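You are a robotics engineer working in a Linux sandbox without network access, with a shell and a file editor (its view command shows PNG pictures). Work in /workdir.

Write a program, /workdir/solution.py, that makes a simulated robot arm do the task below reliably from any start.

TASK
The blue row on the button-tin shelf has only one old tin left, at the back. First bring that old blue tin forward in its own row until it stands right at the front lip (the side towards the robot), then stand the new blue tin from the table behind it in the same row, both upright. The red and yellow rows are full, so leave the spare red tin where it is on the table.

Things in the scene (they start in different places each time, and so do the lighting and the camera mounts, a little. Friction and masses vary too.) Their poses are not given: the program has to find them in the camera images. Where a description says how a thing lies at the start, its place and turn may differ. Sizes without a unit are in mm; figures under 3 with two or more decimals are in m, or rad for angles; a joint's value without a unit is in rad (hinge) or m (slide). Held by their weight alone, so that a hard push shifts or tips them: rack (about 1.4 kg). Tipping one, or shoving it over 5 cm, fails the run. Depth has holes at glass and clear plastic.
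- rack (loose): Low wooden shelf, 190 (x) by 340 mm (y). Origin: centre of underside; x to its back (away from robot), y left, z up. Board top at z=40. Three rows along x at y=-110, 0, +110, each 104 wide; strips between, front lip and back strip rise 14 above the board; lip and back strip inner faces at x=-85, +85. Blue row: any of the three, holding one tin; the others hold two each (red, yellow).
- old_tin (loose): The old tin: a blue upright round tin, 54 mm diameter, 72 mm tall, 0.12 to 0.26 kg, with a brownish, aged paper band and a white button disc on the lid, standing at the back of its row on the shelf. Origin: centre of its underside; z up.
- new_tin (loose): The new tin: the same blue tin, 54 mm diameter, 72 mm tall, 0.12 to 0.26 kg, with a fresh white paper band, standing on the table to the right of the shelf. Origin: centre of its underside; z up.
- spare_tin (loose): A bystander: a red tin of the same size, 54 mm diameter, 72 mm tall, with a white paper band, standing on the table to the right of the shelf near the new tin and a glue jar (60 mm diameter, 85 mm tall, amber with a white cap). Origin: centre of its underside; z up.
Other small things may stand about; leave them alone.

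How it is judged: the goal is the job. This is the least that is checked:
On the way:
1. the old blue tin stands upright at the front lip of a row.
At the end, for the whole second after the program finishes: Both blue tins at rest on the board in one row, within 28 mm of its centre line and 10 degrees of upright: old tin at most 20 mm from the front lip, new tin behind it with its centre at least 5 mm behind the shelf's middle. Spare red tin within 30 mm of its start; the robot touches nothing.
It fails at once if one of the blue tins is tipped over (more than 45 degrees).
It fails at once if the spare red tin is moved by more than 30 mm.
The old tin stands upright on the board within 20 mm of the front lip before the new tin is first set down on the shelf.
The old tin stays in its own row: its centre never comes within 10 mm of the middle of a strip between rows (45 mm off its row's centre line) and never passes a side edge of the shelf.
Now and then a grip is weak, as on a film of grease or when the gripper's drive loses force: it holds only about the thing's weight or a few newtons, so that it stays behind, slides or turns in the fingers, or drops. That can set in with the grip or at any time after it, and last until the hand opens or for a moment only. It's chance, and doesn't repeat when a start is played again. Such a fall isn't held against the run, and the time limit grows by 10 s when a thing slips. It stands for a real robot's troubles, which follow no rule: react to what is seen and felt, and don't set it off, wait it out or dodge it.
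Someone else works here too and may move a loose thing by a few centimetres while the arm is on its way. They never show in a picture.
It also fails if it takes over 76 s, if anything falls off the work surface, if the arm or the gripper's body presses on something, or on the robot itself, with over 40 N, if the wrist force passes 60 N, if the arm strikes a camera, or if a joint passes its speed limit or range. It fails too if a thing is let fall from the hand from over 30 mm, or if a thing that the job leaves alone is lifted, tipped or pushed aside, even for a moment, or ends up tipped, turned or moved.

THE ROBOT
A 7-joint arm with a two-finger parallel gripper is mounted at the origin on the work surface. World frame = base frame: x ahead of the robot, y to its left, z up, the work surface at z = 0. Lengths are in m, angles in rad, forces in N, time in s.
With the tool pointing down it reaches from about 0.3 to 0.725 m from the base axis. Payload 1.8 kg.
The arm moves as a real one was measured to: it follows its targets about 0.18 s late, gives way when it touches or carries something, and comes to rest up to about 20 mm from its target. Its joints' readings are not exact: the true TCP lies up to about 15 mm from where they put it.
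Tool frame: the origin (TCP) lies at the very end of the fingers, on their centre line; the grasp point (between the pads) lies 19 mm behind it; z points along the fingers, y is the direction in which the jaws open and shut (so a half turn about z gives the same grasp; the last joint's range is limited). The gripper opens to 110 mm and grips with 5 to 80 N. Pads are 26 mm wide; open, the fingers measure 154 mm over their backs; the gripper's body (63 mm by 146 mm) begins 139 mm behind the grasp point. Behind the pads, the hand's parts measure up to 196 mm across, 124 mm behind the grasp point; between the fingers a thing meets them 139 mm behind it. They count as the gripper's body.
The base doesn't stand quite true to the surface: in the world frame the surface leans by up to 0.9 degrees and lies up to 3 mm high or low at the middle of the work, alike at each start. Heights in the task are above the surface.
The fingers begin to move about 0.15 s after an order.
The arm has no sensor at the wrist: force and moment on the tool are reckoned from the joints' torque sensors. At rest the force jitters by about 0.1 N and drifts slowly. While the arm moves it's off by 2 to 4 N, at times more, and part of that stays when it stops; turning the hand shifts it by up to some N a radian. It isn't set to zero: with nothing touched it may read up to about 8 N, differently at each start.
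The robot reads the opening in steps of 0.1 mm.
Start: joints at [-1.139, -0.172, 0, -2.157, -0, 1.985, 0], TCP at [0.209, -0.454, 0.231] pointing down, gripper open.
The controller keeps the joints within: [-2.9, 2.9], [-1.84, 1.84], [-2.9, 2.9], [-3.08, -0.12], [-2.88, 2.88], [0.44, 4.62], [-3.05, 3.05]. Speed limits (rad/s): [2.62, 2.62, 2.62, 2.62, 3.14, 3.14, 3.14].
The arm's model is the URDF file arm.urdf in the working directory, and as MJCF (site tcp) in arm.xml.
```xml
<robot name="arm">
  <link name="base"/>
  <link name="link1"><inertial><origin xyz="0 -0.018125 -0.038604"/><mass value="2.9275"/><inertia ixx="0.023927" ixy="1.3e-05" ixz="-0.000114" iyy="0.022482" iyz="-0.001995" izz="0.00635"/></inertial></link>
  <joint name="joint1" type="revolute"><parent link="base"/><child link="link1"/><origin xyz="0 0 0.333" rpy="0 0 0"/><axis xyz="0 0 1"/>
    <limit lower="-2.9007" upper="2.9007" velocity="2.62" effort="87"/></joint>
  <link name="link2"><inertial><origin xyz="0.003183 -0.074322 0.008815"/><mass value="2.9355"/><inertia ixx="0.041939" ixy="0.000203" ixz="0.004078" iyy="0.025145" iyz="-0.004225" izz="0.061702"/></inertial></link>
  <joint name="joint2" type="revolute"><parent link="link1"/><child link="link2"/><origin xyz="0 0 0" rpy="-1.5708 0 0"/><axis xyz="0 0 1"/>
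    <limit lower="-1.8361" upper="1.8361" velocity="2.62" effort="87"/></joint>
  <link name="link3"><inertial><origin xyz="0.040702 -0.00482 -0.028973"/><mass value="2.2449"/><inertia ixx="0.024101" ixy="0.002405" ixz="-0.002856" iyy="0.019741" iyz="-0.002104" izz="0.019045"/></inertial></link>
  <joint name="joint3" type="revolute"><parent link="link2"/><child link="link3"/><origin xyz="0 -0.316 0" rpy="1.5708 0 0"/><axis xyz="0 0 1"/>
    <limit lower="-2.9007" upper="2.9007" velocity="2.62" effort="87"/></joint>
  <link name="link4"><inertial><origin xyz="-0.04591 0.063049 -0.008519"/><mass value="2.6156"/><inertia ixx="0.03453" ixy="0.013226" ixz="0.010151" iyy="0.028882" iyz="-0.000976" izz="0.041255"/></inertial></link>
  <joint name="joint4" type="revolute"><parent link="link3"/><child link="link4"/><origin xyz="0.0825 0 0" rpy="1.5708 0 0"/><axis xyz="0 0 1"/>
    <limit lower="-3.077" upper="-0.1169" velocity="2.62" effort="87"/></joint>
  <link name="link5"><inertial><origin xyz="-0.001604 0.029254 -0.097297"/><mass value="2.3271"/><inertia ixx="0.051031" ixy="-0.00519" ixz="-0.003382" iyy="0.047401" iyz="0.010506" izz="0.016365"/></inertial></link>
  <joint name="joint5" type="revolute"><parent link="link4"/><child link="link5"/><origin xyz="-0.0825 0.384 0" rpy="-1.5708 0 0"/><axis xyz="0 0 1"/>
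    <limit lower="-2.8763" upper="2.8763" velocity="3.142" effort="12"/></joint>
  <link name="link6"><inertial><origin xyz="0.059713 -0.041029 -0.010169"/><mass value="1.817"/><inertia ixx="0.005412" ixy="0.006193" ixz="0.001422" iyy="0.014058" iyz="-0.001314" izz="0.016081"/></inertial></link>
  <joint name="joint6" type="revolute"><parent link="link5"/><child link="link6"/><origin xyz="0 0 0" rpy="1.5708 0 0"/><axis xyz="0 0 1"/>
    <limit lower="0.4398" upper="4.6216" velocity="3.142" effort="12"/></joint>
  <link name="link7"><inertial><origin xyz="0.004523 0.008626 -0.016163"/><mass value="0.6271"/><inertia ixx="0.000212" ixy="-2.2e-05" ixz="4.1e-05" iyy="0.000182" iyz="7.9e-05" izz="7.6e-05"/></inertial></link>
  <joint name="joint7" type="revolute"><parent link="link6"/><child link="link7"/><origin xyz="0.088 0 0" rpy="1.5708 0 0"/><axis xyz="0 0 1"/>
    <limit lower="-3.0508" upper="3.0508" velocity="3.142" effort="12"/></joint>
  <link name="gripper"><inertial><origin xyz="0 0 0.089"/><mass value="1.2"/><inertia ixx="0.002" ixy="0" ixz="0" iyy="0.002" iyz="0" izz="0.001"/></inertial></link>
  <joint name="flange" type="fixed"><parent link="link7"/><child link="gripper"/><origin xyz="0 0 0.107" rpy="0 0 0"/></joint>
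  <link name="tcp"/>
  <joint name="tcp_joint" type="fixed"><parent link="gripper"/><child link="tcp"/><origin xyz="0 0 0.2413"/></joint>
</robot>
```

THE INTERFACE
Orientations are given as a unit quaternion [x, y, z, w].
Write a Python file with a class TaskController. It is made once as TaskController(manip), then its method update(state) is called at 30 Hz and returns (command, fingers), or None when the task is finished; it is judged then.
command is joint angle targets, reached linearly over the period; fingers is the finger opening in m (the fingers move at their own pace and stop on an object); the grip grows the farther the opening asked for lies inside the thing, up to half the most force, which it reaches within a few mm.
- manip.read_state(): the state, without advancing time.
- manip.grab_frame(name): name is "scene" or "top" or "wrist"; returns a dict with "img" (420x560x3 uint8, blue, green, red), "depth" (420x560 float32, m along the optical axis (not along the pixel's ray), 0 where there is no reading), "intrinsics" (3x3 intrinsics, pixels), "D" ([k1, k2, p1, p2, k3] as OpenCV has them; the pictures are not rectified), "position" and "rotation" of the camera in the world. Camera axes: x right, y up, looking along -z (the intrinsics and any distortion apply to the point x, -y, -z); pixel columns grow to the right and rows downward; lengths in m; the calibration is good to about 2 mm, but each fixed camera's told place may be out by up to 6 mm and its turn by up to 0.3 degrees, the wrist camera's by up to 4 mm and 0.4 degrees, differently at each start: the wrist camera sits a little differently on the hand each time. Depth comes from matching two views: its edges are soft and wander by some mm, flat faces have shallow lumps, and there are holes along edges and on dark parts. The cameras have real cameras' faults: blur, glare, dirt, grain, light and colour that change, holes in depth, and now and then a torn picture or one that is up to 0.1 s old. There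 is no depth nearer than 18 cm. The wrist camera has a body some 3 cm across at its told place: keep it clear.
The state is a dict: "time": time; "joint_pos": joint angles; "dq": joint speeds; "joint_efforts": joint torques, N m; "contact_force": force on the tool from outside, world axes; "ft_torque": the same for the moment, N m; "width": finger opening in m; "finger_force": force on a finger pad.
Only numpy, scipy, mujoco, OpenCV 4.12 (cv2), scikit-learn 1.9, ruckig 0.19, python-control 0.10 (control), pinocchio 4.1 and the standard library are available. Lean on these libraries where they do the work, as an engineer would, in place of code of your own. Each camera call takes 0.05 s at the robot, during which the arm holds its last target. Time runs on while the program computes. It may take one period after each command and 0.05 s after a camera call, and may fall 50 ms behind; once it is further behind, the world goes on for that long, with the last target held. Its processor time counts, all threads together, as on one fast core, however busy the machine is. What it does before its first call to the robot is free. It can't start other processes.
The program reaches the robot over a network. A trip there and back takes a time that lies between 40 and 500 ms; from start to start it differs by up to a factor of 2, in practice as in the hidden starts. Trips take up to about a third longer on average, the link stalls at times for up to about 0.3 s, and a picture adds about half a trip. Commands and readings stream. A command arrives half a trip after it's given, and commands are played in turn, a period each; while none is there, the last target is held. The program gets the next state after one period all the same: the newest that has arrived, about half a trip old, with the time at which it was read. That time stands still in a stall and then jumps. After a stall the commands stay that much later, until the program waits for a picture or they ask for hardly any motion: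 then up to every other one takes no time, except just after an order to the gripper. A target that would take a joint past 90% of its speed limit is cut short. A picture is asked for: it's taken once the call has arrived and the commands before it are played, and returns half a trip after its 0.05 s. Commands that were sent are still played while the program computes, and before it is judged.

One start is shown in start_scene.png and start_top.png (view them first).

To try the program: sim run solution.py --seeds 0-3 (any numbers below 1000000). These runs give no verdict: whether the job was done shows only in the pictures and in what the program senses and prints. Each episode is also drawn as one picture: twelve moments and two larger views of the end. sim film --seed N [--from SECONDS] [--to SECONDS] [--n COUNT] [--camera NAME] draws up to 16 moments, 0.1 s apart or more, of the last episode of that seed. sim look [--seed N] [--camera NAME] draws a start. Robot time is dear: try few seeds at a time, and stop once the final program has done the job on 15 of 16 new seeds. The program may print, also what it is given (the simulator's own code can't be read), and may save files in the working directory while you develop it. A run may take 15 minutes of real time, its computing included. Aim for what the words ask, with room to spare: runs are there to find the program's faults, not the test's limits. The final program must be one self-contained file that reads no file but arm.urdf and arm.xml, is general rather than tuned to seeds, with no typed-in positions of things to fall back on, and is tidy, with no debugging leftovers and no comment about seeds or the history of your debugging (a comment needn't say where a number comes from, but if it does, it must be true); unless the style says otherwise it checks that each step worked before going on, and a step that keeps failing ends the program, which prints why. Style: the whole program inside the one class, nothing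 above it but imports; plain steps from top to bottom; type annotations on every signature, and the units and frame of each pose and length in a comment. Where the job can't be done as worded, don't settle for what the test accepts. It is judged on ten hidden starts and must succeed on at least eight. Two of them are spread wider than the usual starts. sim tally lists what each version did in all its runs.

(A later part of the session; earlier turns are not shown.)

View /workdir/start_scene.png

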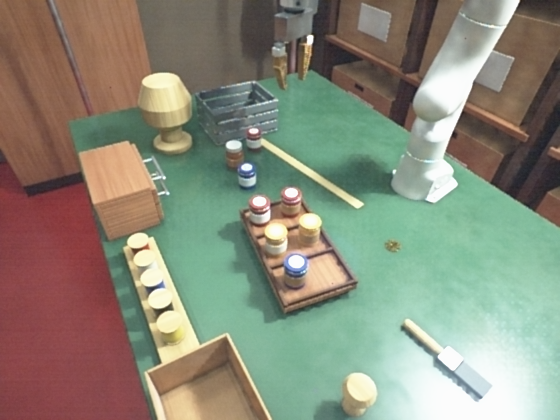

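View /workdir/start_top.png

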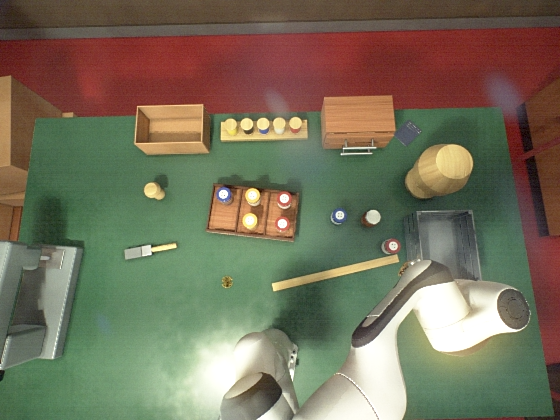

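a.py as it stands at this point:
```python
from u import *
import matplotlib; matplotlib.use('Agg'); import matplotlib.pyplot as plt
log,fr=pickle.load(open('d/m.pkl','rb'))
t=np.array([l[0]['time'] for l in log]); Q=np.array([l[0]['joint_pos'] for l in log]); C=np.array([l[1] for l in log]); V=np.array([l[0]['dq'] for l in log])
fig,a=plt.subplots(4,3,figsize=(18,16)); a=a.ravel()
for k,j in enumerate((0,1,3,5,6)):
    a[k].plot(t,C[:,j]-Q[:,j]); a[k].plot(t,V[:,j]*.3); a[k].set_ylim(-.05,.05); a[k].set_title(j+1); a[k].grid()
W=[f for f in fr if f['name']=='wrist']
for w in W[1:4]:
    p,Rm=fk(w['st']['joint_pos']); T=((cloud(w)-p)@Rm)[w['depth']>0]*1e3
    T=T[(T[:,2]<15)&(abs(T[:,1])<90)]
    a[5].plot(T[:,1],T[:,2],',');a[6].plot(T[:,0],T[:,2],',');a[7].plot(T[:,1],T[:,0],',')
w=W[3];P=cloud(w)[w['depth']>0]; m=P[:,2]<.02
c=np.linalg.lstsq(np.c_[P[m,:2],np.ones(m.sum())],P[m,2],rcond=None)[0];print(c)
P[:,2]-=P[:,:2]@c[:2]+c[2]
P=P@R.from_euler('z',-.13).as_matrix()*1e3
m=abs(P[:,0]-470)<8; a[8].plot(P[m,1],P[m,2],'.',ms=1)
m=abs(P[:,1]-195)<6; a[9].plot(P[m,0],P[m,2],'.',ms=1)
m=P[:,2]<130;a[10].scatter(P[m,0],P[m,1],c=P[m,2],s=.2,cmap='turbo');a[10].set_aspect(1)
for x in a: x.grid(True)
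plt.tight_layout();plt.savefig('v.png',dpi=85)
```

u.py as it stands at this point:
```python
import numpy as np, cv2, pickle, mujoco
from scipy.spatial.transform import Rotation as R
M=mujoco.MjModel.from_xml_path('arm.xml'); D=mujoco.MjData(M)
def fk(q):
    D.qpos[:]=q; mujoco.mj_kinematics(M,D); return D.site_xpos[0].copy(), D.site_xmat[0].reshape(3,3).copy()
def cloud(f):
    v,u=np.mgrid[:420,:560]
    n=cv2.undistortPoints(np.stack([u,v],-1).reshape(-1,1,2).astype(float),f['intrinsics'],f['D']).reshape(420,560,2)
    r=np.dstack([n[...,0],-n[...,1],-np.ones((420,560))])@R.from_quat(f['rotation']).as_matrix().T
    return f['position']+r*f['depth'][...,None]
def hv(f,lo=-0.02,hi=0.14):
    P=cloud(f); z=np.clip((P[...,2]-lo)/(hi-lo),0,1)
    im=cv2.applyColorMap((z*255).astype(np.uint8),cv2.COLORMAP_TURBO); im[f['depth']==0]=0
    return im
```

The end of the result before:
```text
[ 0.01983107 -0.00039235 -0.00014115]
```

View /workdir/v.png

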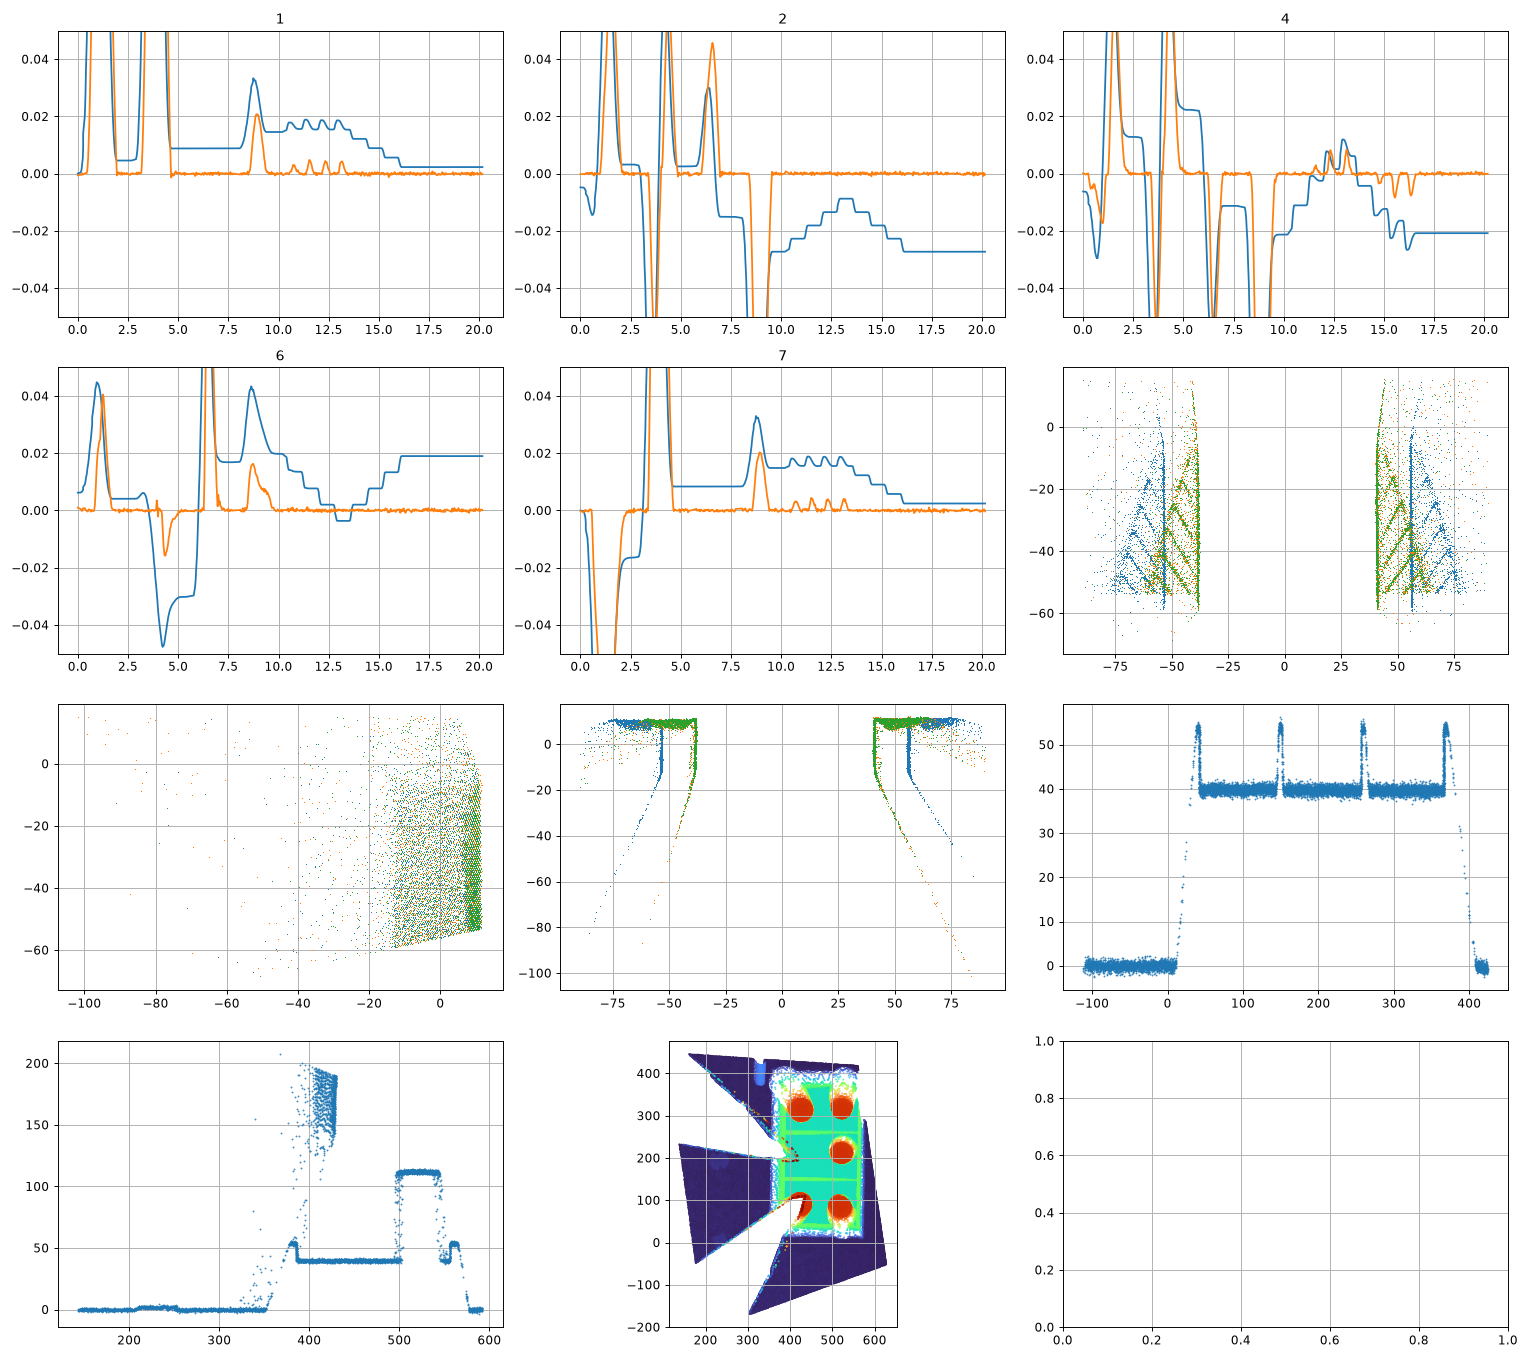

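```bash
cd /workdir; cat > solution.py <<'E'
from collections import deque
from collections.abc import Generator
from typing import Any, NamedTuple

import cv2
import mujoco
import numpy as np
from ruckig import InputParameter, Ruckig, Synchronization, Trajectory
from scipy.optimize import least_squares
from scipy.spatial.transform import Rotation
from scipy.special import expit


class TaskController:
    """Bring the old blue tin to the front lip of its row, then stand the new one behind it.

    Lengths are in m, angles in rad, times in s and forces in N. The frames are:
      world  the base frame, as the joint readings have it;
      table  x, y as in the world, the third figure being the height above the fitted table plane;
      shelf  origin at the shelf's centre, x to its back, y to its left;
      tool   origin at the TCP, z along the fingers, y across the jaws, x towards the wrist camera.
    Each step that takes time is a generator which yields once per control period.
    """

    PERIOD = 1 / 30  # s
    ARM_LAG = 0.18  # s

    # The things (m, shelf frame; heights above the table).
    TIN_RADIUS = 0.027
    TIN_HEIGHT = 0.072
    SHELF_HALF = np.array([0.095, 0.170])
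    BOARD_HEIGHT = 0.040
    STRIP_RISE = 0.014
    ROW_PITCH = 0.110
    ROW_HALF = np.array([0.085, 0.052])

    # Where the tins' centres go (m, shelf x).
    FRONT_X = -ROW_HALF[0] + TIN_RADIUS + 0.003
    BEHIND_X = 0.035

    # The hand (m).
    FINGER_HALF_WIDTH = 0.0125  # along tool x
    FINGER_THICKNESS = 0.022  # along tool y
    OPEN_WIDTH = 0.080
    RELEASE_WIDTH = 0.074
    GRIP_WIDTH = 0.040
    GRIP_DEPTH = 0.044  # TCP below the lid; any deeper and the lid is too near to give depth
    TRAVEL_HEIGHT = 0.165  # TCP above the table; a held tin clears the tins on the shelf

    FAST = (0.45, 1.0)  # m/s, m/s^2
    CARRY = (0.30, 0.7)
    SLOW = (0.12, 0.4)
    ATTEMPTS = 4

    class StepFailed(Exception):
        """A step did not work; it may be tried again."""

    class View(NamedTuple):
        """One depth picture."""

        points: np.ndarray  # (n, 3) m, table frame
        blueness: np.ndarray  # (n,) -1 for red to 1 for blue
        solid: np.ndarray  # (n,) False on the smeared edges of the depth picture
        camera: np.ndarray  # (3,) m, table frame
        noise: float  # m, how far a point may lie off its surface

    class Tin(NamedTuple):
        """A tin, as measured at its lid."""

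        xy: np.ndarray  # (2,) m, table frame
        bottom: float  # m above the table
        tilt: float  # rad from upright
        blueness: float

    def __init__(self, manip: Any) -> None:
        cv2.setNumThreads(1)
        self.manip = manip
        self.model = mujoco.MjModel.from_xml_path("arm.xml")
        self.data = mujoco.MjData(self.model)
        self.rays: dict[str, np.ndarray] = {}  # per camera and pixel, camera frame, at unit depth
        self.state: dict[str, Any] = {}
        self.steps = self.run()

        self.joints = np.zeros(7)  # rad, the last command
        self.fingers = self.OPEN_WIDTH  # m, the last command
        self.holding = False
        self.goal = np.zeros(4)  # TCP x, y, z (m) and yaw (rad), world frame
        self.past_goals: deque[np.ndarray] = deque(maxlen=40)
        self.trim = np.zeros(6)  # m and rotation vector, world frame: offsets friction and sag
        self.delay = self.ARM_LAG  # s from a command to its showing in the state
        self.camera_shift = np.zeros(3)  # m, tool frame: corrects the wrist camera's told place

        self.plane = np.zeros(3)  # the table in the world frame: z = plane @ (x, y, 1), m
        self.shelf = np.zeros(3)  # x, y (m) and yaw (rad), table frame
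        self.row_y = 0.0  # m, shelf frame: the blue row's centre line
        self.tins: dict[str, np.ndarray] = {}  # "old" and "new": last seen x, y (m), table frame
        self.tall_things = np.zeros((0, 3))  # m, table frame

    def update(self, state: dict[str, Any]) -> tuple[np.ndarray, float] | None:
        """Return the joint targets (rad) and the finger opening (m), or None at the end."""
        self.state = state
        try:
            next(self.steps)
        except StopIteration:
            return None
        return self.joints, self.fingers

    # ------------------------------------------------------------------ the job

    def run(self) -> Generator[None, None, None]:
        """Do what is left to do until both tins are seen in place or a step keeps failing."""
        self.joints = self.state["joint_pos"].copy()
        position, rotation = self.tool_pose(self.joints)
        self.goal = np.append(position, np.arctan2(rotation[1, 0], rotation[0, 0]))

        tries = dict.fromkeys(("survey", "inspect", "old", "new"), 0)
        step = "survey"
        while step != "done":
            if tries[step] == self.ATTEMPTS:
                self.say(f"giving up: step '{step}' was tried {self.ATTEMPTS} times without success")
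                return
            tries[step] += 1
            try:
                if step == "survey":
                    self.survey()
                    step = "inspect"
                elif step == "inspect":
                    step = yield from self.inspect_row()
                    tries["inspect"] = 0
                elif step == "old":
                    yield from self.bring_old_tin_forward()
                    step = "inspect"
                else:
                    yield from self.fetch_new_tin()
                    step = "inspect"
            except self.StepFailed as failure:
                self.say(f"step '{step}' failed: {failure}")
                yield from self.back_off()
                if step == "old":
                    step = "inspect"
        self.say("done: the old tin is at the front lip and the new tin stands behind it")

    def survey(self) -> None:
        """Find the shelf, the blue row and both blue tins with the top camera."""
        view = self.look("top")
        self.shelf = self.fit_shelf(view, self.search_shelf(view, None))
        tins = [tin for tin in self.find_blue_tins(view) if tin.tilt < 0.3]
        old = [tin for tin in tins if self.stands_on_board(tin)]
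        new = [tin for tin in tins if abs(tin.bottom) < 0.010 and self.to_shelf(tin.xy)[1] < 0]
        if len(old) != 1 or not new:
            raise self.StepFailed(f"saw {len(old)} blue tins on the shelf, {len(new)} to its right")
        self.tins = {"old": old[0].xy, "new": max(new, key=lambda tin: tin.blueness).xy}
        self.row_y = self.ROW_PITCH * round(self.to_shelf(old[0].xy)[1] / self.ROW_PITCH)

        points = view.points[view.solid]
        off_the_hand = np.linalg.norm(points[:, :2] - self.goal[:2], axis=1) > 0.13
        self.tall_things = points[(points[:, 2] > 0.13) & (points[:, 2] < 0.35) & off_the_hand]

    def inspect_row(self) -> Generator[None, None, str]:
        """Look at the blue row from above and name the next step: "old", "new" or "done"."""
        spot = self.from_shelf(np.array([self.FRONT_X, self.row_y]))
        if self.to_shelf(self.tins["old"])[0] > 0:
            spot = self.from_shelf(np.array([0.0, self.row_y]))
        yield from self.move(spot, self.TRAVEL_HEIGHT, self.shelf[2], self.FAST)
        yield from self.come_to_rest()
        view = self.look_at_shelf()

        old = self.track(view, "old")
        self.say(f"old tin: {self.describe(old)}")
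        if not self.is_at_lip(old):
            return "old"
        if np.any(np.abs(self.to_shelf(self.tins["new"])) > self.SHELF_HALF):
            return "new"
        new = self.track(view, "new")
        self.say(f"new tin: {self.describe(new)}")
        return "done" if self.is_in_row(new) and self.to_shelf(new.xy)[0] > 0.015 else "new"

    def bring_old_tin_forward(self) -> Generator[None, None, None]:
        """Carry the old tin just above the board to its row's centre line, and on to the lip."""
        yield from self.pick("old")
        lift = self.BOARD_HEIGHT + 0.008
        x, y = self.to_shelf(self.tins["old"])
        # The way up leads away from the back strip, which the tin may be touching.
        start = self.from_shelf(np.array([min(x, 0.052), y]))
        yield from self.move_tin(start, lift, self.goal[3], self.SLOW)
        yield from self.settle(0.003)
        self.check_grip(self.look_at_shelf(), "old")
        if abs(y - self.row_y) > 0.010:
            centre = self.from_shelf(np.array([min(x, 0.052), self.row_y]))
            yield from self.move_tin(centre, lift, self.goal[3], self.SLOW)
        # The tin comes to rest short of the lip first, so that it is not run into it.
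        short = self.from_shelf(np.array([self.FRONT_X + 0.005, self.row_y]))
        yield from self.move_tin(short, lift, self.shelf[2], self.SLOW)
        yield from self.stand_in_row("old", self.FRONT_X, 0.003)

    def fetch_new_tin(self) -> Generator[None, None, None]:
        """Carry the new tin over the other rows and stand it behind the old one."""
        yield from self.go_and_find("new")
        source = yield from self.pick("new")
        source_yaw = self.goal[3]
        yield from self.move_tin(source.xy, source.bottom + 0.015, source_yaw, self.SLOW)
        yield from self.come_to_rest()
        self.check_grip(self.look("wrist"), "new")

        clear = self.TRAVEL_HEIGHT + self.GRIP_DEPTH - self.TIN_HEIGHT
        yield from self.move_tin(source.xy, clear, source_yaw, self.CARRY)
        target = np.array([self.BEHIND_X, self.row_y])
        yield from self.move_tin(self.from_shelf(target), clear, self.shelf[2], self.CARRY)
        yield from self.come_to_rest()
        view = self.look_at_shelf()
        self.measure_held_tin(view, "new")

        old = self.find_tin_near(view, "old")
        if old is not None and not self.is_at_lip(old):
            self.say("the old tin has left the lip: putting the new tin back first")
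            self.tins["old"] = old.xy
            yield from self.move_tin(source.xy, clear, source_yaw, self.CARRY)
            yield from self.move_tin(source.xy, source.bottom - 0.002, source_yaw, self.SLOW)
            yield from self.release()
            return
        yield from self.move_tin(self.from_shelf(target), clear, self.shelf[2], self.SLOW)
        above_strips = self.BOARD_HEIGHT + self.STRIP_RISE + 0.004
        yield from self.move_tin(self.from_shelf(target), above_strips, self.shelf[2], self.SLOW)
        yield from self.stand_in_row("new", self.BEHIND_X, 0.008)

    def go_and_find(self, name: str) -> Generator[None, None, None]:
        """Go to where the tin was last seen and find it with the wrist camera."""
        xy = self.tins[name]
        yaw = self.choose_yaw(self.tall_things, xy, self.TIN_HEIGHT - self.GRIP_DEPTH)
        spot = xy - 0.03 * np.array([np.cos(yaw), np.sin(yaw)])
        yield from self.move(spot, self.TRAVEL_HEIGHT, yaw, self.FAST)
        yield from self.come_to_rest()
        self.track(self.look("wrist"), name, reach=0.25)

    def pick(self, name: str) -> Generator[None, None, Tin]:
        """Grip the tin from above and return it as it stood."""
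        view, tin = self.sighting
        for _ in range(self.ATTEMPTS):
            aim, height = tin.xy, tin.bottom + self.TIN_HEIGHT - self.GRIP_DEPTH
            yaw = self.choose_yaw(np.vstack([view.points[view.solid], self.tall_things]), aim, height)
            hover = max(tin.bottom + self.TIN_HEIGHT + 0.025, 0.135)
            yield from self.move(aim, hover, yaw, self.CARRY)
            yield from self.settle(0.004)
            view = self.look("wrist")
            tin = self.track(view, name)
            if np.linalg.norm(tin.xy - aim) < 0.006:
                break
        else:
            raise self.StepFailed("the tin does not stay under the hand")

        for _ in range(2):
            height = tin.bottom + self.TIN_HEIGHT - self.GRIP_DEPTH
            yield from self.move(tin.xy, height, yaw, self.SLOW, guarded=True)
            yield from self.settle(0.002)
            tin = self.track(self.look("wrist"), name)
            miss = np.linalg.norm(tin.xy - self.tcp_on_table()[:2])
            if miss < 0.004 or miss > 0.012:
                break
        depth = tin.bottom + self.TIN_HEIGHT - self.tcp_on_table()[2]
        if miss > 0.007 or abs(depth - self.GRIP_DEPTH) > 0.010:
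            raise self.StepFailed(f"the tin is not between the pads ({miss * 1e3:.0f} mm aside)")

        yield from self.set_fingers(self.GRIP_WIDTH)
        if abs(self.state["width"] - 2 * self.TIN_RADIUS) > 0.007:
            raise self.StepFailed(f"the fingers closed to {self.state['width'] * 1e3:.0f} mm")
        self.holding = True
        self.tin_offset = np.array([0.0, 0.0, depth - self.TIN_HEIGHT])
        return tin

    def stand_in_row(self, name: str, x: float, tolerance: float) -> Generator[None, None, None]:
        """Set the held tin down at shelf x (m), to within a tolerance (m), and let go."""
        target = np.array([x, self.row_y])
        for _ in range(3):
            yield from self.settle(0.003)
            self.measure_held_tin(self.look_at_shelf(), name)
            spot = self.from_shelf(target)
            yield from self.move_tin(spot, self.BOARD_HEIGHT + 0.006, self.shelf[2], self.SLOW, guarded=True)
            yield from self.settle(tolerance / 2)
            yield from self.move_tin(spot, self.BOARD_HEIGHT - 0.003, self.shelf[2], self.SLOW)
            yield from self.come_to_rest()
            tin = self.measure_held_tin(self.look_at_shelf(), name)
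            error = np.abs(self.to_shelf(tin.xy) - target)
            if tin.bottom < self.BOARD_HEIGHT + 0.004 and np.all(error < (tolerance + 0.002, 0.010)):
                break
            self.say(f"correcting the {name} tin: {self.describe(tin)}")
            yield from self.move_tin(tin.xy, tin.bottom + 0.008, self.shelf[2], self.SLOW)
        yield from self.release()

    def check_grip(self, view: View, name: str) -> None:
        """Fail if the tin did not come up with the hand."""
        before = self.tin_offset[2]
        self.measure_held_tin(view, name)
        if before - self.tin_offset[2] > 0.004:
            raise self.StepFailed(f"the tin slid {(before - self.tin_offset[2]) * 1e3:.0f} mm in the fingers")

    def release(self) -> Generator[None, None, None]:
        """Open the fingers and rise straight up."""
        self.holding = False
        yield from self.set_fingers(max(self.RELEASE_WIDTH, self.fingers))
        if self.state["width"] < self.RELEASE_WIDTH - 0.008:
            raise self.StepFailed("the fingers did not open")
        yield from self.move(self.tcp_on_table()[:2], self.TRAVEL_HEIGHT, self.goal[3], self.CARRY)
        self.fingers = self.OPEN_WIDTH

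    def back_off(self) -> Generator[None, None, None]:
        """After a failed step: set down whatever is still held, open the hand and rise."""
        yield from self.release()

    # ------------------------------------------------------------------ moving

    def move_tin(self, xy: np.ndarray, bottom: float, yaw: float, pace: tuple[float, float],
                 guarded: bool = False) -> Generator[None, None, None]:
        """Move the held tin's underside to xy and height `bottom` (m, table frame)."""
        offset = Rotation.from_euler("z", yaw).apply(self.tin_offset)
        yield from self.move(xy - offset[:2], bottom - offset[2], yaw, pace, guarded)

    def move(self, xy: np.ndarray, height: float, yaw: float, pace: tuple[float, float],
             guarded: bool = False) -> Generator[None, None, None]:
        """Move the TCP straight to xy and height (m, table frame), pointing down, at a yaw (rad).

        The pace is a speed (m/s) and an acceleration (m/s^2). A guarded move fails on contact.
        """
        request = InputParameter(4)
        request.current_position = self.goal.tolist()
        request.target_position = [*self.to_world(xy, height), yaw]
        request.max_velocity = [pace[0]] * 3 + [1.2]
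        request.max_acceleration = [pace[1]] * 3 + [3.0]
        request.max_jerk = [6 * pace[1]] * 3 + [20.0]
        request.synchronization = Synchronization.Phase
        path = Trajectory(4)
        Ruckig(4).calculate(request, path)

        free_force = self.state["contact_force"]
        for tick in range(1, int(path.duration / self.PERIOD) + 2):
            self.goal = np.array(path.at_time(min(tick * self.PERIOD, path.duration))[0])
            yield from self.servo(correct=pace != self.FAST)
            if guarded and np.linalg.norm(self.state["contact_force"] - free_force) > 12.0:
                raise self.StepFailed("the hand ran into something")

    def settle(self, tolerance: float) -> Generator[None, None, None]:
        """Correct the TCP to within a tolerance (m) of its goal, for at most 2 s, then rest."""
        for tick in range(60):
            error = np.linalg.norm(self.goal[:3] - self.tool_pose(self.state["joint_pos"])[0])
            if error < tolerance and tick * self.PERIOD > self.delay / 2:
                break
            yield from self.servo(correct=True)
        yield from self.come_to_rest()

    def come_to_rest(self) -> Generator[None, None, None]:
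        """Hold the command until the arm has stood still for 0.1 s, for at most 2 s."""
        still = 0
        for tick in range(60):
            yield from self.servo(correct=False)
            still = still + 1 if np.abs(self.state["dq"]).max() < 0.015 else 0
            if still >= 3 and tick * self.PERIOD > self.delay / 2:
                return

    def set_fingers(self, width: float) -> Generator[None, None, None]:
        """Bring the fingers gently to an opening (m) and wait until they have stopped."""
        for opening in np.linspace(self.fingers, width, 10):
            self.fingers = float(opening)
            yield from self.servo(correct=False)
        start, widths = self.state["time"], deque(maxlen=4)
        while self.state["time"] - start < 2.0:
            yield from self.servo(correct=False)
            widths.append(self.state["width"])
            there = abs(widths[-1] - width) < 0.002 or widths[-1] < 2 * self.TIN_RADIUS + 0.005 > width
            if there and np.ptp(widths) < 0.0005 and self.state["time"] - start > self.delay:
                return

    def servo(self, correct: bool) -> Generator[None, None, None]:
        """Command the goal for one period; with `correct`, integrate the tracking error away."""
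        self.past_goals.append(self.goal.copy())
        if correct:
            then = self.past_goals[-min(round(self.delay / self.PERIOD) + 1, len(self.past_goals))]
            position, rotation = self.tool_pose(self.state["joint_pos"])
            error = self.pose_error(then[:3], self.pointing_down(then[3]), position, rotation)
            # Along the path the error is mostly lag, which needs no correcting.
            travel = self.goal - then
            if np.linalg.norm(travel[:3]) > 0.003:
                error[:3] -= travel[:3] * (error[:3] @ travel[:3]) / (travel[:3] @ travel[:3])
            if abs(travel[3]) > 0.01:
                error[5] = 0.0
            gain = np.repeat([0.6, 0.25], 3) / self.delay
            limit = np.repeat([0.015, 0.04], 3)
            self.trim = np.clip(self.trim + gain * self.PERIOD * error, -limit, limit)

        rotation = Rotation.from_rotvec(self.trim[3:]).as_matrix() @ self.pointing_down(self.goal[3])
        self.joints = self.solve_joints(self.goal[:3] + self.trim[:3], rotation)
        yield
        if self.holding and self.state["width"] < 2 * self.TIN_RADIUS - 0.008:
            self.holding = False
            raise self.StepFailed("the tin slipped out of the fingers")

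    # ------------------------------------------------------------------ kinematics and frames

    def tool_pose(self, joints: np.ndarray) -> tuple[np.ndarray, np.ndarray]:
        """Return the TCP's position (m) and rotation matrix, world frame, at the joints (rad)."""
        self.data.qpos[:] = joints
        mujoco.mj_kinematics(self.model, self.data)
        site = self.data.site("tcp")
        return site.xpos.copy(), site.xmat.reshape(3, 3).copy()

    def solve_joints(self, position: np.ndarray, rotation: np.ndarray) -> np.ndarray:
        """Return the joints (rad) for a TCP position (m) and rotation in the world frame."""
        joints, jacobian = self.joints.copy(), np.zeros((6, 7))
        for _ in range(3):
            error = self.pose_error(position, rotation, *self.tool_pose(joints))
            mujoco.mj_comPos(self.model, self.data)
            mujoco.mj_jacSite(self.model, self.data, jacobian[:3], jacobian[3:], self.model.site("tcp").id)
            jacobian[:, 2] = 0.0  # joint 3 stays put, which keeps the elbow up
            joints += jacobian.T @ np.linalg.solve(jacobian @ jacobian.T + 1e-4 * np.eye(6), error)
        return np.clip(joints, self.model.jnt_range[:, 0] + 0.05, self.model.jnt_range[:, 1] - 0.05)

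    @staticmethod
    def pose_error(position: np.ndarray, rotation: np.ndarray,
                   actual_position: np.ndarray, actual_rotation: np.ndarray) -> np.ndarray:
        """Return the shift (m) and rotation vector (rad) from the actual pose, world frame."""
        turn = cv2.Rodrigues(rotation @ actual_rotation.T)[0].ravel()
        return np.concatenate([position - actual_position, turn])

    @staticmethod
    def pointing_down(yaw: float) -> np.ndarray:
        """Return the tool's rotation in the world frame when it points down at a yaw (rad)."""
        c, s = np.cos(yaw), np.sin(yaw)
        return np.array([[c, s, 0.0], [s, -c, 0.0], [0.0, 0.0, -1.0]])

    @staticmethod
    def turned(xy: np.ndarray, angle: float) -> np.ndarray:
        """Return planar points (m) turned about the origin by an angle (rad)."""
        c, s = np.cos(angle), np.sin(angle)
        return xy @ np.array([[c, s], [-s, c]])

    def to_table(self, points: np.ndarray) -> np.ndarray:
        """Convert points (m) from the world frame to the table frame."""
        height = points[..., 2:] - points[..., :2] @ self.plane[:2, None] - self.plane[2]
        return np.concatenate([points[..., :2] + height * self.plane[:2], height], axis=-1)

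    def to_world(self, xy: np.ndarray, height: float) -> np.ndarray:
        """Convert a point (m) from the table frame to the world frame."""
        xy = xy - height * self.plane[:2]
        return np.append(xy, xy @ self.plane[:2] + self.plane[2] + height)

    def to_shelf(self, xy: np.ndarray) -> np.ndarray:
        """Convert x, y (m) from the table frame to the shelf frame."""
        return self.turned(xy - self.shelf[:2], -self.shelf[2])

    def from_shelf(self, xy: np.ndarray) -> np.ndarray:
        """Convert x, y (m) from the shelf frame to the table frame."""
        return self.turned(xy, self.shelf[2]) + self.shelf[:2]

    def tcp_on_table(self) -> np.ndarray:
        """Return the TCP's measured position (m) in the table frame."""
        return self.to_table(self.tool_pose(self.state["joint_pos"])[0])

    def choose_yaw(self, points: np.ndarray, xy: np.ndarray, height: float) -> float:
        """Return the yaw (rad) nearest the shelf's at which the open hand clears the points.

        The points, and the TCP's xy and height, are in m in the table frame.
        """
        around = points - np.append(xy, height)
        distance = np.linalg.norm(around[:, :2], axis=1)
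        around = around[(around[:, 2] > -0.008) & (distance > self.TIN_RADIUS + 0.006) & (distance < 0.16)]
        if len(around) < 10:
            return self.shelf[2]
        # Half sizes along tool x and y of the hand's widest section below each point.
        finger_back = self.OPEN_WIDTH / 2 + self.FINGER_THICKNESS * np.clip(around[:, 2] / 0.05, 0.3, 2.0)
        half = np.column_stack([np.full(len(around), self.FINGER_HALF_WIDTH), finger_back])
        half[around[:, 2] > 0.10] = (0.035, 0.100)
        half[around[:, 2] > 0.19] = (0.105, 0.100)

        def merit(turn: float) -> float:
            outside = np.abs(self.turned(around[:, :2], -self.shelf[2] - turn)) - half
            clearance = np.partition(outside.max(axis=1), 4)[4]
            return min(clearance, 0.015) - 0.004 * abs(turn)

        return self.shelf[2] + max(np.radians(np.arange(-90, 91, 10)), key=merit)

    # ------------------------------------------------------------------ seeing

    def look(self, camera: str) -> View:
        """Take a picture, fit the table plane in it, and return its points without the fingers."""
        asked = self.manip.read_state()["time"]
        frame = self.manip.grab_frame(camera)
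        self.state = self.manip.read_state()
        if camera == "top":
            self.delay = self.ARM_LAG + float(np.clip(self.state["time"] - asked, 0.1, 0.6))
        if camera not in self.rays:
            pixels = np.dstack(np.meshgrid(*map(np.arange, frame["depth"].shape[::-1]))).astype(float)
            flat = cv2.undistortPoints(pixels.reshape(-1, 1, 2), frame["intrinsics"], frame["D"])
            flat = flat.reshape(pixels.shape)
            self.rays[camera] = np.dstack([flat[..., 0], -flat[..., 1], -np.ones(pixels.shape[:2])])

        stride = 2 if camera == "wrist" else 1
        depth = cv2.medianBlur(frame["depth"], 3)[::stride, ::stride]
        rotation = Rotation.from_quat(frame["rotation"]).as_matrix()
        origin = np.array(frame["position"], dtype=float)
        points = origin + (self.rays[camera][::stride, ::stride] * depth[..., None]) @ rotation.T
        valid = depth > 0
        if camera == "wrist":
            tcp, tool = self.tool_pose(self.state["joint_pos"])
            valid &= ~self.find_fingers((points - tcp) @ tool, valid)
            points, origin = points + tool @ self.camera_shift, origin + tool @ self.camera_shift
        step = cv2.morphologyEx(depth, cv2.MORPH_GRADIENT, np.ones((3, 3), np.uint8))
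        blue, green, red = frame["img"][::stride, ::stride][valid].T.astype(float)
        blueness = (blue - np.maximum(red, green)) / (blue + np.maximum(red, green) + 10.0)

        self.fit_table(points[valid], camera == "top")
        noise = 0.003 if camera == "wrist" else 0.007
        return self.View(self.to_table(points[valid]), blueness, step[valid] < 0.015, self.to_table(origin), noise)

    def find_fingers(self, points: np.ndarray, valid: np.ndarray) -> np.ndarray:
        """Return the wrist pixels on the fingers, and correct the camera's place from them.

        The points (m, one per pixel) are in the tool frame.
        """
        x, y, z = np.moveaxis(points, -1, 0)
        half_gap = self.state["width"] / 2
        gripping = half_gap < self.TIN_RADIUS + 0.004
        fingers = valid & (z < 0.003) & (np.abs(x) < 0.022) & (np.abs(y) < half_gap + 0.04)
        fingers &= np.abs(y + self.camera_shift[1]) > half_gap + (0.001 if gripping else -0.006)
        if not gripping and not self.camera_shift.any():
            shaft = fingers & (z < -0.012) & (z > -0.045)
            inner = shaft & (np.abs(x) < 0.005) & (np.abs(y) < half_gap + 0.007)
            left, right = y[inner & (y < 0)], y[inner & (y > 0)]
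            if min(len(left), len(right)) > 20:
                self.camera_shift[0] = self.FINGER_HALF_WIDTH - np.percentile(x[shaft], 92)
                self.camera_shift[1] = -(np.median(left) + np.median(right)) / 2
        return cv2.dilate(fingers.astype(np.uint8), np.ones((5, 5), np.uint8)) > 0

    def fit_table(self, points: np.ndarray, wide: bool) -> None:
        """Refit the table plane to the world points (m) on the table and on the shelf's board."""
        points = points[::7]
        if wide:
            points = points[(np.hypot(points[:, 0], points[:, 1]) < 0.75) & (points[:, 0] > 0.15)]
        basis = np.column_stack([points[:, :2], np.ones(len(points))])
        plane = self.plane.copy()
        height = points[:, 2] - basis @ plane

        def support(shift: float) -> float:
            on_board = np.sum(np.abs(height - shift - self.BOARD_HEIGHT) < 0.005)
            return np.sum(np.abs(height - shift) < 0.005) + 0.8 * on_board

        plane[2] += max(np.arange(-0.024, 0.025, 0.003), key=support)
        for band in (0.010, 0.007, 0.005, 0.003, 0.003):
            height = points[:, 2] - basis @ plane
            height -= self.BOARD_HEIGHT * (height > self.BOARD_HEIGHT / 2)
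            near = np.abs(height) < band
            if near.sum() < 300:
                raise self.StepFailed("the table is not to be seen")
            plane += np.linalg.lstsq(basis[near], height[near], rcond=None)[0]
        self.plane = plane

    def look_at_shelf(self) -> View:
        """Take a wrist picture and refit the shelf's pose in it."""
        for tries_left in (2, 1, 0):
            try:
                view = self.look("wrist")
                self.shelf = self.fit_shelf(view, self.search_shelf(view, self.shelf))
                return view
            except self.StepFailed:
                if not tries_left:
                    raise

    def search_shelf(self, view: View, near: np.ndarray | None) -> np.ndarray:
        """Match the shelf's outline, near a pose or anywhere; poses are x, y (m), yaw (rad), table frame."""
        cell = 0.005
        if near is None:
            centre, reach, yaws = np.array([0.5, 0.0]), 0.40, np.radians(np.arange(-48, 49, 4))
        else:
            centre, reach, yaws = near[:2], 0.065, near[2] + np.radians(np.arange(-15, 16, 3))
        height = view.points[:, 2]
        raised = (height > self.BOARD_HEIGHT - 0.008) & (height < self.BOARD_HEIGHT + self.STRIP_RISE + 0.006)
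        used = raised | (np.abs(height) < 0.012)
        xy, vote = view.points[used, :2] - centre, np.where(raised[used], 1.0, -1.0)
        rim = 5
        inside = np.round(2 * self.SHELF_HALF / cell).astype(int)
        template = np.pad(np.ones(inside, np.float32), rim, constant_values=-1.0)
        size = np.array(template.shape) + 2 * round(reach / cell)

        best_score, best = -np.inf, np.zeros(3)
        for yaw in yaws:
            index = np.floor(self.turned(xy, -yaw) / cell + size / 2).astype(int)
            seen = np.all((index >= 0) & (index < size), axis=1)
            grid = np.zeros(size, np.float32)
            grid[index[seen, 0], index[seen, 1]] = vote[seen]
            _, score, _, (column, row) = cv2.minMaxLoc(cv2.matchTemplate(grid, template, cv2.TM_CCORR))
            if score > best_score:
                shift = (np.array([row, column]) - round(reach / cell)) * cell
                best_score, best = score, np.append(centre + self.turned(shift, yaw), yaw)
        return best

    def shelf_height(self, xy: np.ndarray, blur: float) -> np.ndarray:
        """Return the empty shelf's height (m) at shelf points (m), its edges blurred by `blur` (m)."""
        x, y = np.abs(xy).T
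        from_row_centre = np.minimum(y, np.abs(y - self.ROW_PITCH))
        on_shelf = expit(np.minimum(self.SHELF_HALF[0] - x, self.SHELF_HALF[1] - y) / blur)
        in_row = expit(np.minimum(self.ROW_HALF[0] - x, self.ROW_HALF[1] - from_row_centre) / blur)
        return (self.BOARD_HEIGHT + self.STRIP_RISE) * on_shelf - self.STRIP_RISE * in_row

    def fit_shelf(self, view: View, pose: np.ndarray) -> np.ndarray:
        """Refine the shelf's pose (x, y in m and yaw in rad, table frame) on its board and strips."""
        points = view.points[view.points[:, 2] < self.BOARD_HEIGHT + self.STRIP_RISE + view.noise]
        local = self.turned(points[:, :2] - pose[:2], -pose[2])
        points = points[np.all(np.abs(local) < self.SHELF_HALF + 0.025, axis=1)]
        points = points[(points[:, 2] < 0.008) | (points[:, 2] > self.BOARD_HEIGHT - 0.008)]
        points = points[:: len(points) // 5000 + 1]
        if len(points) < 500:
            raise self.StepFailed("the shelf is not to be seen")

        def misfit(trial: np.ndarray, blur: float) -> np.ndarray:
            return self.shelf_height(self.turned(points[:, :2] - trial[:2], -trial[2]), blur) - points[:, 2]

        for blur in (0.003, 0.001):
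            pose = least_squares(misfit, pose, args=(blur,), loss="soft_l1", f_scale=0.004,
                                 x_scale=(0.001, 0.001, 0.01), max_nfev=10).x
        share = np.mean(np.abs(misfit(pose, 0.001)) < 0.006)
        if share < 0.75:
            raise self.StepFailed(f"only {share:.0%} of the points fit the shelf")
        return pose

    def fit_tin(self, view: View, xy: np.ndarray, top: float = np.inf) -> Tin | None:
        """Fit a tin's lid near xy and below height `top` (m, table frame); None if there is none."""
        close = np.all(np.abs(view.points[:, :2] - xy) < 0.16, axis=1)
        points, blueness, solid = view.points[close], view.blueness[close], view.solid[close]
        for _ in range(2):
            middle = points[solid & (np.linalg.norm(points[:, :2] - xy, axis=1) < 0.020) & (points[:, 2] < top)]
            if len(middle) < 20:
                return None
            middle = middle[np.abs(middle[:, 2] - np.percentile(middle[:, 2], 70)) < 0.008]
            if len(middle) < 20:
                return None
            basis = np.column_stack([middle[:, :2] - xy, np.ones(len(middle))])
            lid = np.linalg.lstsq(basis, middle[:, 2], rcond=None)[0]

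            # A ray that ends in the lid's plane crosses the lid, one that ends below passes beside it.
            above = points[:, 2] - (points[:, :2] - xy) @ lid[:2] - lid[2]
            camera_above = view.camera[2] - (view.camera[:2] - xy) @ lid[:2] - lid[2]
            share = camera_above / np.maximum(camera_above - above, 0.01)
            crossing = view.camera[:2] + (points[:, :2] - view.camera[:2]) * share[:, None]
            used = (above < view.noise) & (np.linalg.norm(crossing - xy, axis=1) < 0.043)
            crossing, on_lid = crossing[used], above[used] > -view.noise
            if on_lid.sum() < 20 or on_lid.mean() > 0.9:
                return None

            def misfit(circle: np.ndarray) -> np.ndarray:
                return expit((circle[2] - np.linalg.norm(crossing - circle[:2], axis=1)) / 0.001) - on_lid

            fit = least_squares(misfit, [*crossing[on_lid].mean(axis=0), self.TIN_RADIUS], x_scale=0.001, max_nfev=15)
            height, xy = lid[2] + (fit.x[:2] - xy) @ lid[:2], fit.x[:2]

        radius = np.linalg.norm(crossing - xy, axis=1)
        ring = blueness[used][on_lid & (radius > 0.018) & (radius < 0.026)]
        wrong = np.mean(np.abs(fit.fun) > 0.5)
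        if abs(fit.x[2] - self.TIN_RADIUS) > 0.0045 or wrong > 0.10 or len(ring) < 10 or height < 0.06:
            return None
        return self.Tin(xy, height - self.TIN_HEIGHT, float(np.arctan(np.hypot(*lid[:2]))), float(np.percentile(ring, 70)))

    def find_blue_tins(self, view: View) -> list[Tin]:
        """Return the blue tins that stand in the view."""
        points = view.points[(view.blueness > 0.06) & (view.points[:, 2] > 0.06) & (view.points[:, 2] < 0.20)]
        points = points[np.hypot(points[:, 0], points[:, 1]) < 0.85]
        cell = 0.005
        index = np.floor(points[:, :2] / cell).astype(int) + 180
        grid = np.zeros((360, 360), np.uint8)
        grid[index[:, 0], index[:, 1]] = 1
        count, labels = cv2.connectedComponents(cv2.dilate(grid, np.ones((2, 2), np.uint8)))
        labels = labels[index[:, 0], index[:, 1]]
        tins: list[TaskController.Tin] = []
        for label in range(1, count):
            patch = points[labels == label]
            if len(patch) >= 15:
                tin = self.fit_tin(view, patch[:, :2].mean(axis=0), patch[:, 2].max() + 0.005)
                if tin and tin.blueness > 0.05 and all(np.linalg.norm(tin.xy - t.xy) > 0.03 for t in tins):
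                    tins.append(tin)
        return tins

    def find_tin_near(self, view: View, name: str, reach: float = 0.09) -> Tin | None:
        """Return the named tin if it is seen within `reach` (m) of where it was last."""
        last, other = self.tins[name], self.tins["new" if name == "old" else "old"]
        # Glare can bleach a lid, so a tin found in its old place need only not be red or yellow.
        tin = self.fit_tin(view, last)
        if tin and tin.blueness > (-0.02 if np.linalg.norm(tin.xy - last) < 0.015 else 0.05):
            return tin
        tins = [tin for tin in self.find_blue_tins(view) if np.linalg.norm(tin.xy - last) < reach]
        tins = [tin for tin in tins if np.linalg.norm(tin.xy - other) > self.TIN_RADIUS]
        return min(tins, key=lambda tin: np.linalg.norm(tin.xy - last), default=None)

    def track(self, view: View, name: str, reach: float = 0.09) -> Tin:
        """Find the named tin within `reach` (m) of where it was last, and note its place."""
        tin = self.find_tin_near(view, name, reach)
        if tin is None:
            view = self.look("wrist")
            tin = self.find_tin_near(view, name, reach)
        if tin is None:
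            raise self.StepFailed(f"the {name} tin is not to be seen standing where it was")
        self.tins[name], self.sighting = tin.xy, (view, tin)
        return tin

    def measure_held_tin(self, view: View, name: str) -> Tin:
        """Find the tin between the fingers and note how it sits there."""
        tcp = self.tcp_on_table()
        self.tins[name] = tcp[:2]
        tin = self.track(view, name, reach=0.03)
        self.tin_offset = np.append(self.turned(tin.xy - tcp[:2], -self.goal[3]), tin.bottom - tcp[2])
        return tin

    def stands_on_board(self, tin: Tin) -> bool:
        """Tell whether the tin stands on the shelf's board."""
        inside = np.all(np.abs(self.to_shelf(tin.xy)) < self.SHELF_HALF)
        return bool(inside and abs(tin.bottom - self.BOARD_HEIGHT) < 0.010)

    def is_in_row(self, tin: Tin) -> bool:
        """Tell whether the tin stands upright in the blue row."""
        aside = abs(self.to_shelf(tin.xy)[1] - self.row_y)
        return self.stands_on_board(tin) and tin.tilt < 0.10 and aside < 0.018

    def is_at_lip(self, tin: Tin) -> bool:
        """Tell whether the tin stands upright at the blue row's front lip."""
        return self.is_in_row(tin) and self.to_shelf(tin.xy)[0] < self.FRONT_X + 0.007

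    def describe(self, tin: Tin) -> str:
        """Say where a tin is in the blue row."""
        x, y = self.to_shelf(tin.xy)
        return (f"{(x + self.ROW_HALF[0] - self.TIN_RADIUS) * 1e3:.1f} mm from the lip, "
                f"{(y - self.row_y) * 1e3:.1f} mm off the centre line, "
                f"{(tin.bottom - self.BOARD_HEIGHT) * 1e3:.1f} mm above the board, "
                f"tilted {np.degrees(tin.tilt):.1f} degrees")

    def say(self, text: str) -> None:
        """Print a line with the robot's time."""
        print(f"{self.state['time']:5.1f} s  {text}")
E
cat > off.py <<'E'
from u import *
import time
from solution import TaskController as T
np.set_printoptions(precision=4,suppress=True)
log,fr=pickle.load(open('d/m.pkl','rb'))
class Mp:
    def read_state(s): return s.f['st']
    def grab_frame(s,n): return s.f
m=Mp(); c=T(m); m.f=fr[0]; c.state=m.f['st']; c.goal[:2]=(.2,-.45)
t=time.time(); c.survey(); print(c.shelf,c.tins,c.row_y,c.plane,time.time()-t, c.to_shelf(c.tins['old']))
for f in fr:
    if f['name']!='wrist': continue
    m.f=f; t=time.time(); v=c.look('wrist'); t1=time.time()
    try: c.shelf=c.fit_shelf(v,c.search_shelf(v,c.shelf))
    except Exception as e: print(e)
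    t2=time.time(); ts=c.find_blue_tins(v); t3=time.time()
    print(c.shelf,c.plane,c.camera_shift,[(x.xy,c.to_shelf(x.xy),np.array(x[1:])) for x in ts],np.array([t1-t,t2-t1,t3-t2]))
E
python off.py
```

```text
[ 0.4911  0.1517 -0.1488] {'old': array([0.5399, 0.1466]), 'new': array([ 0.387 , -0.3217])} 0.0 [-0.0019  0.0061  0.0079] 0.8796863555908203 [0.0491 0.0021]
only 72% of the points fit the shelf
[ 0.4911  0.1517 -0.1488] [ 0.0039 -0.0159  0.0006] [ 0.0021 -0.0011  0.    ] [(array([ 0.3872, -0.3422]), array([-0.0295, -0.5038]), array([0.0004, 0.0148, 0.1651]))] [0.0402 0.0897 0.0237]
[ 0.498   0.1397 -0.1507] [ 0.0199 -0.0051 -0.0011] [ 0.0021 -0.0011  0.    ] [(array([0.55  , 0.1378]), array([0.0517, 0.006 ]), array([0.0404, 0.0083, 0.0717]))] [0.0134 0.0984 0.0291]
[ 0.4976  0.1459 -0.1474] [ 0.0201 -0.0039 -0.0015] [ 0.0021 -0.0011  0.    ] [(array([0.549 , 0.1392]), array([0.0518, 0.0009]), array([0.0405, 0.0207, 0.0693]))] [0.0128 0.1031 0.0368]
[ 0.4969  0.1424 -0.1423] [ 0.0197 -0.0009 -0.0002] [ 0.0021 -0.0011  0.    ] [(array([0.5475, 0.1413]), array([0.0502, 0.0061]), array([0.0404, 0.0018, 0.1448]))] [0.014  0.0985 0.0427]
[ 0.4971  0.1425 -0.1404] [ 0.0198 -0.0011 -0.0002] [ 0.0021 -0.0011  0.    ] [(array([0.5475, 0.1413]), array([0.0501, 0.0059]), array([0.0404, 0.0018, 0.1533]))] [0.0129 0.1    0.0442]
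[ 0.497   0.1425 -0.1415] [ 0.0199 -0.0007 -0.0003] [ 0.0021 -0.0011  0.    ] [(array([0.5475, 0.1413]), array([0.0502, 0.0059]), array([0.0403, 0.0033, 0.15  ]))] [0.0131 0.0979 0.0443]
```

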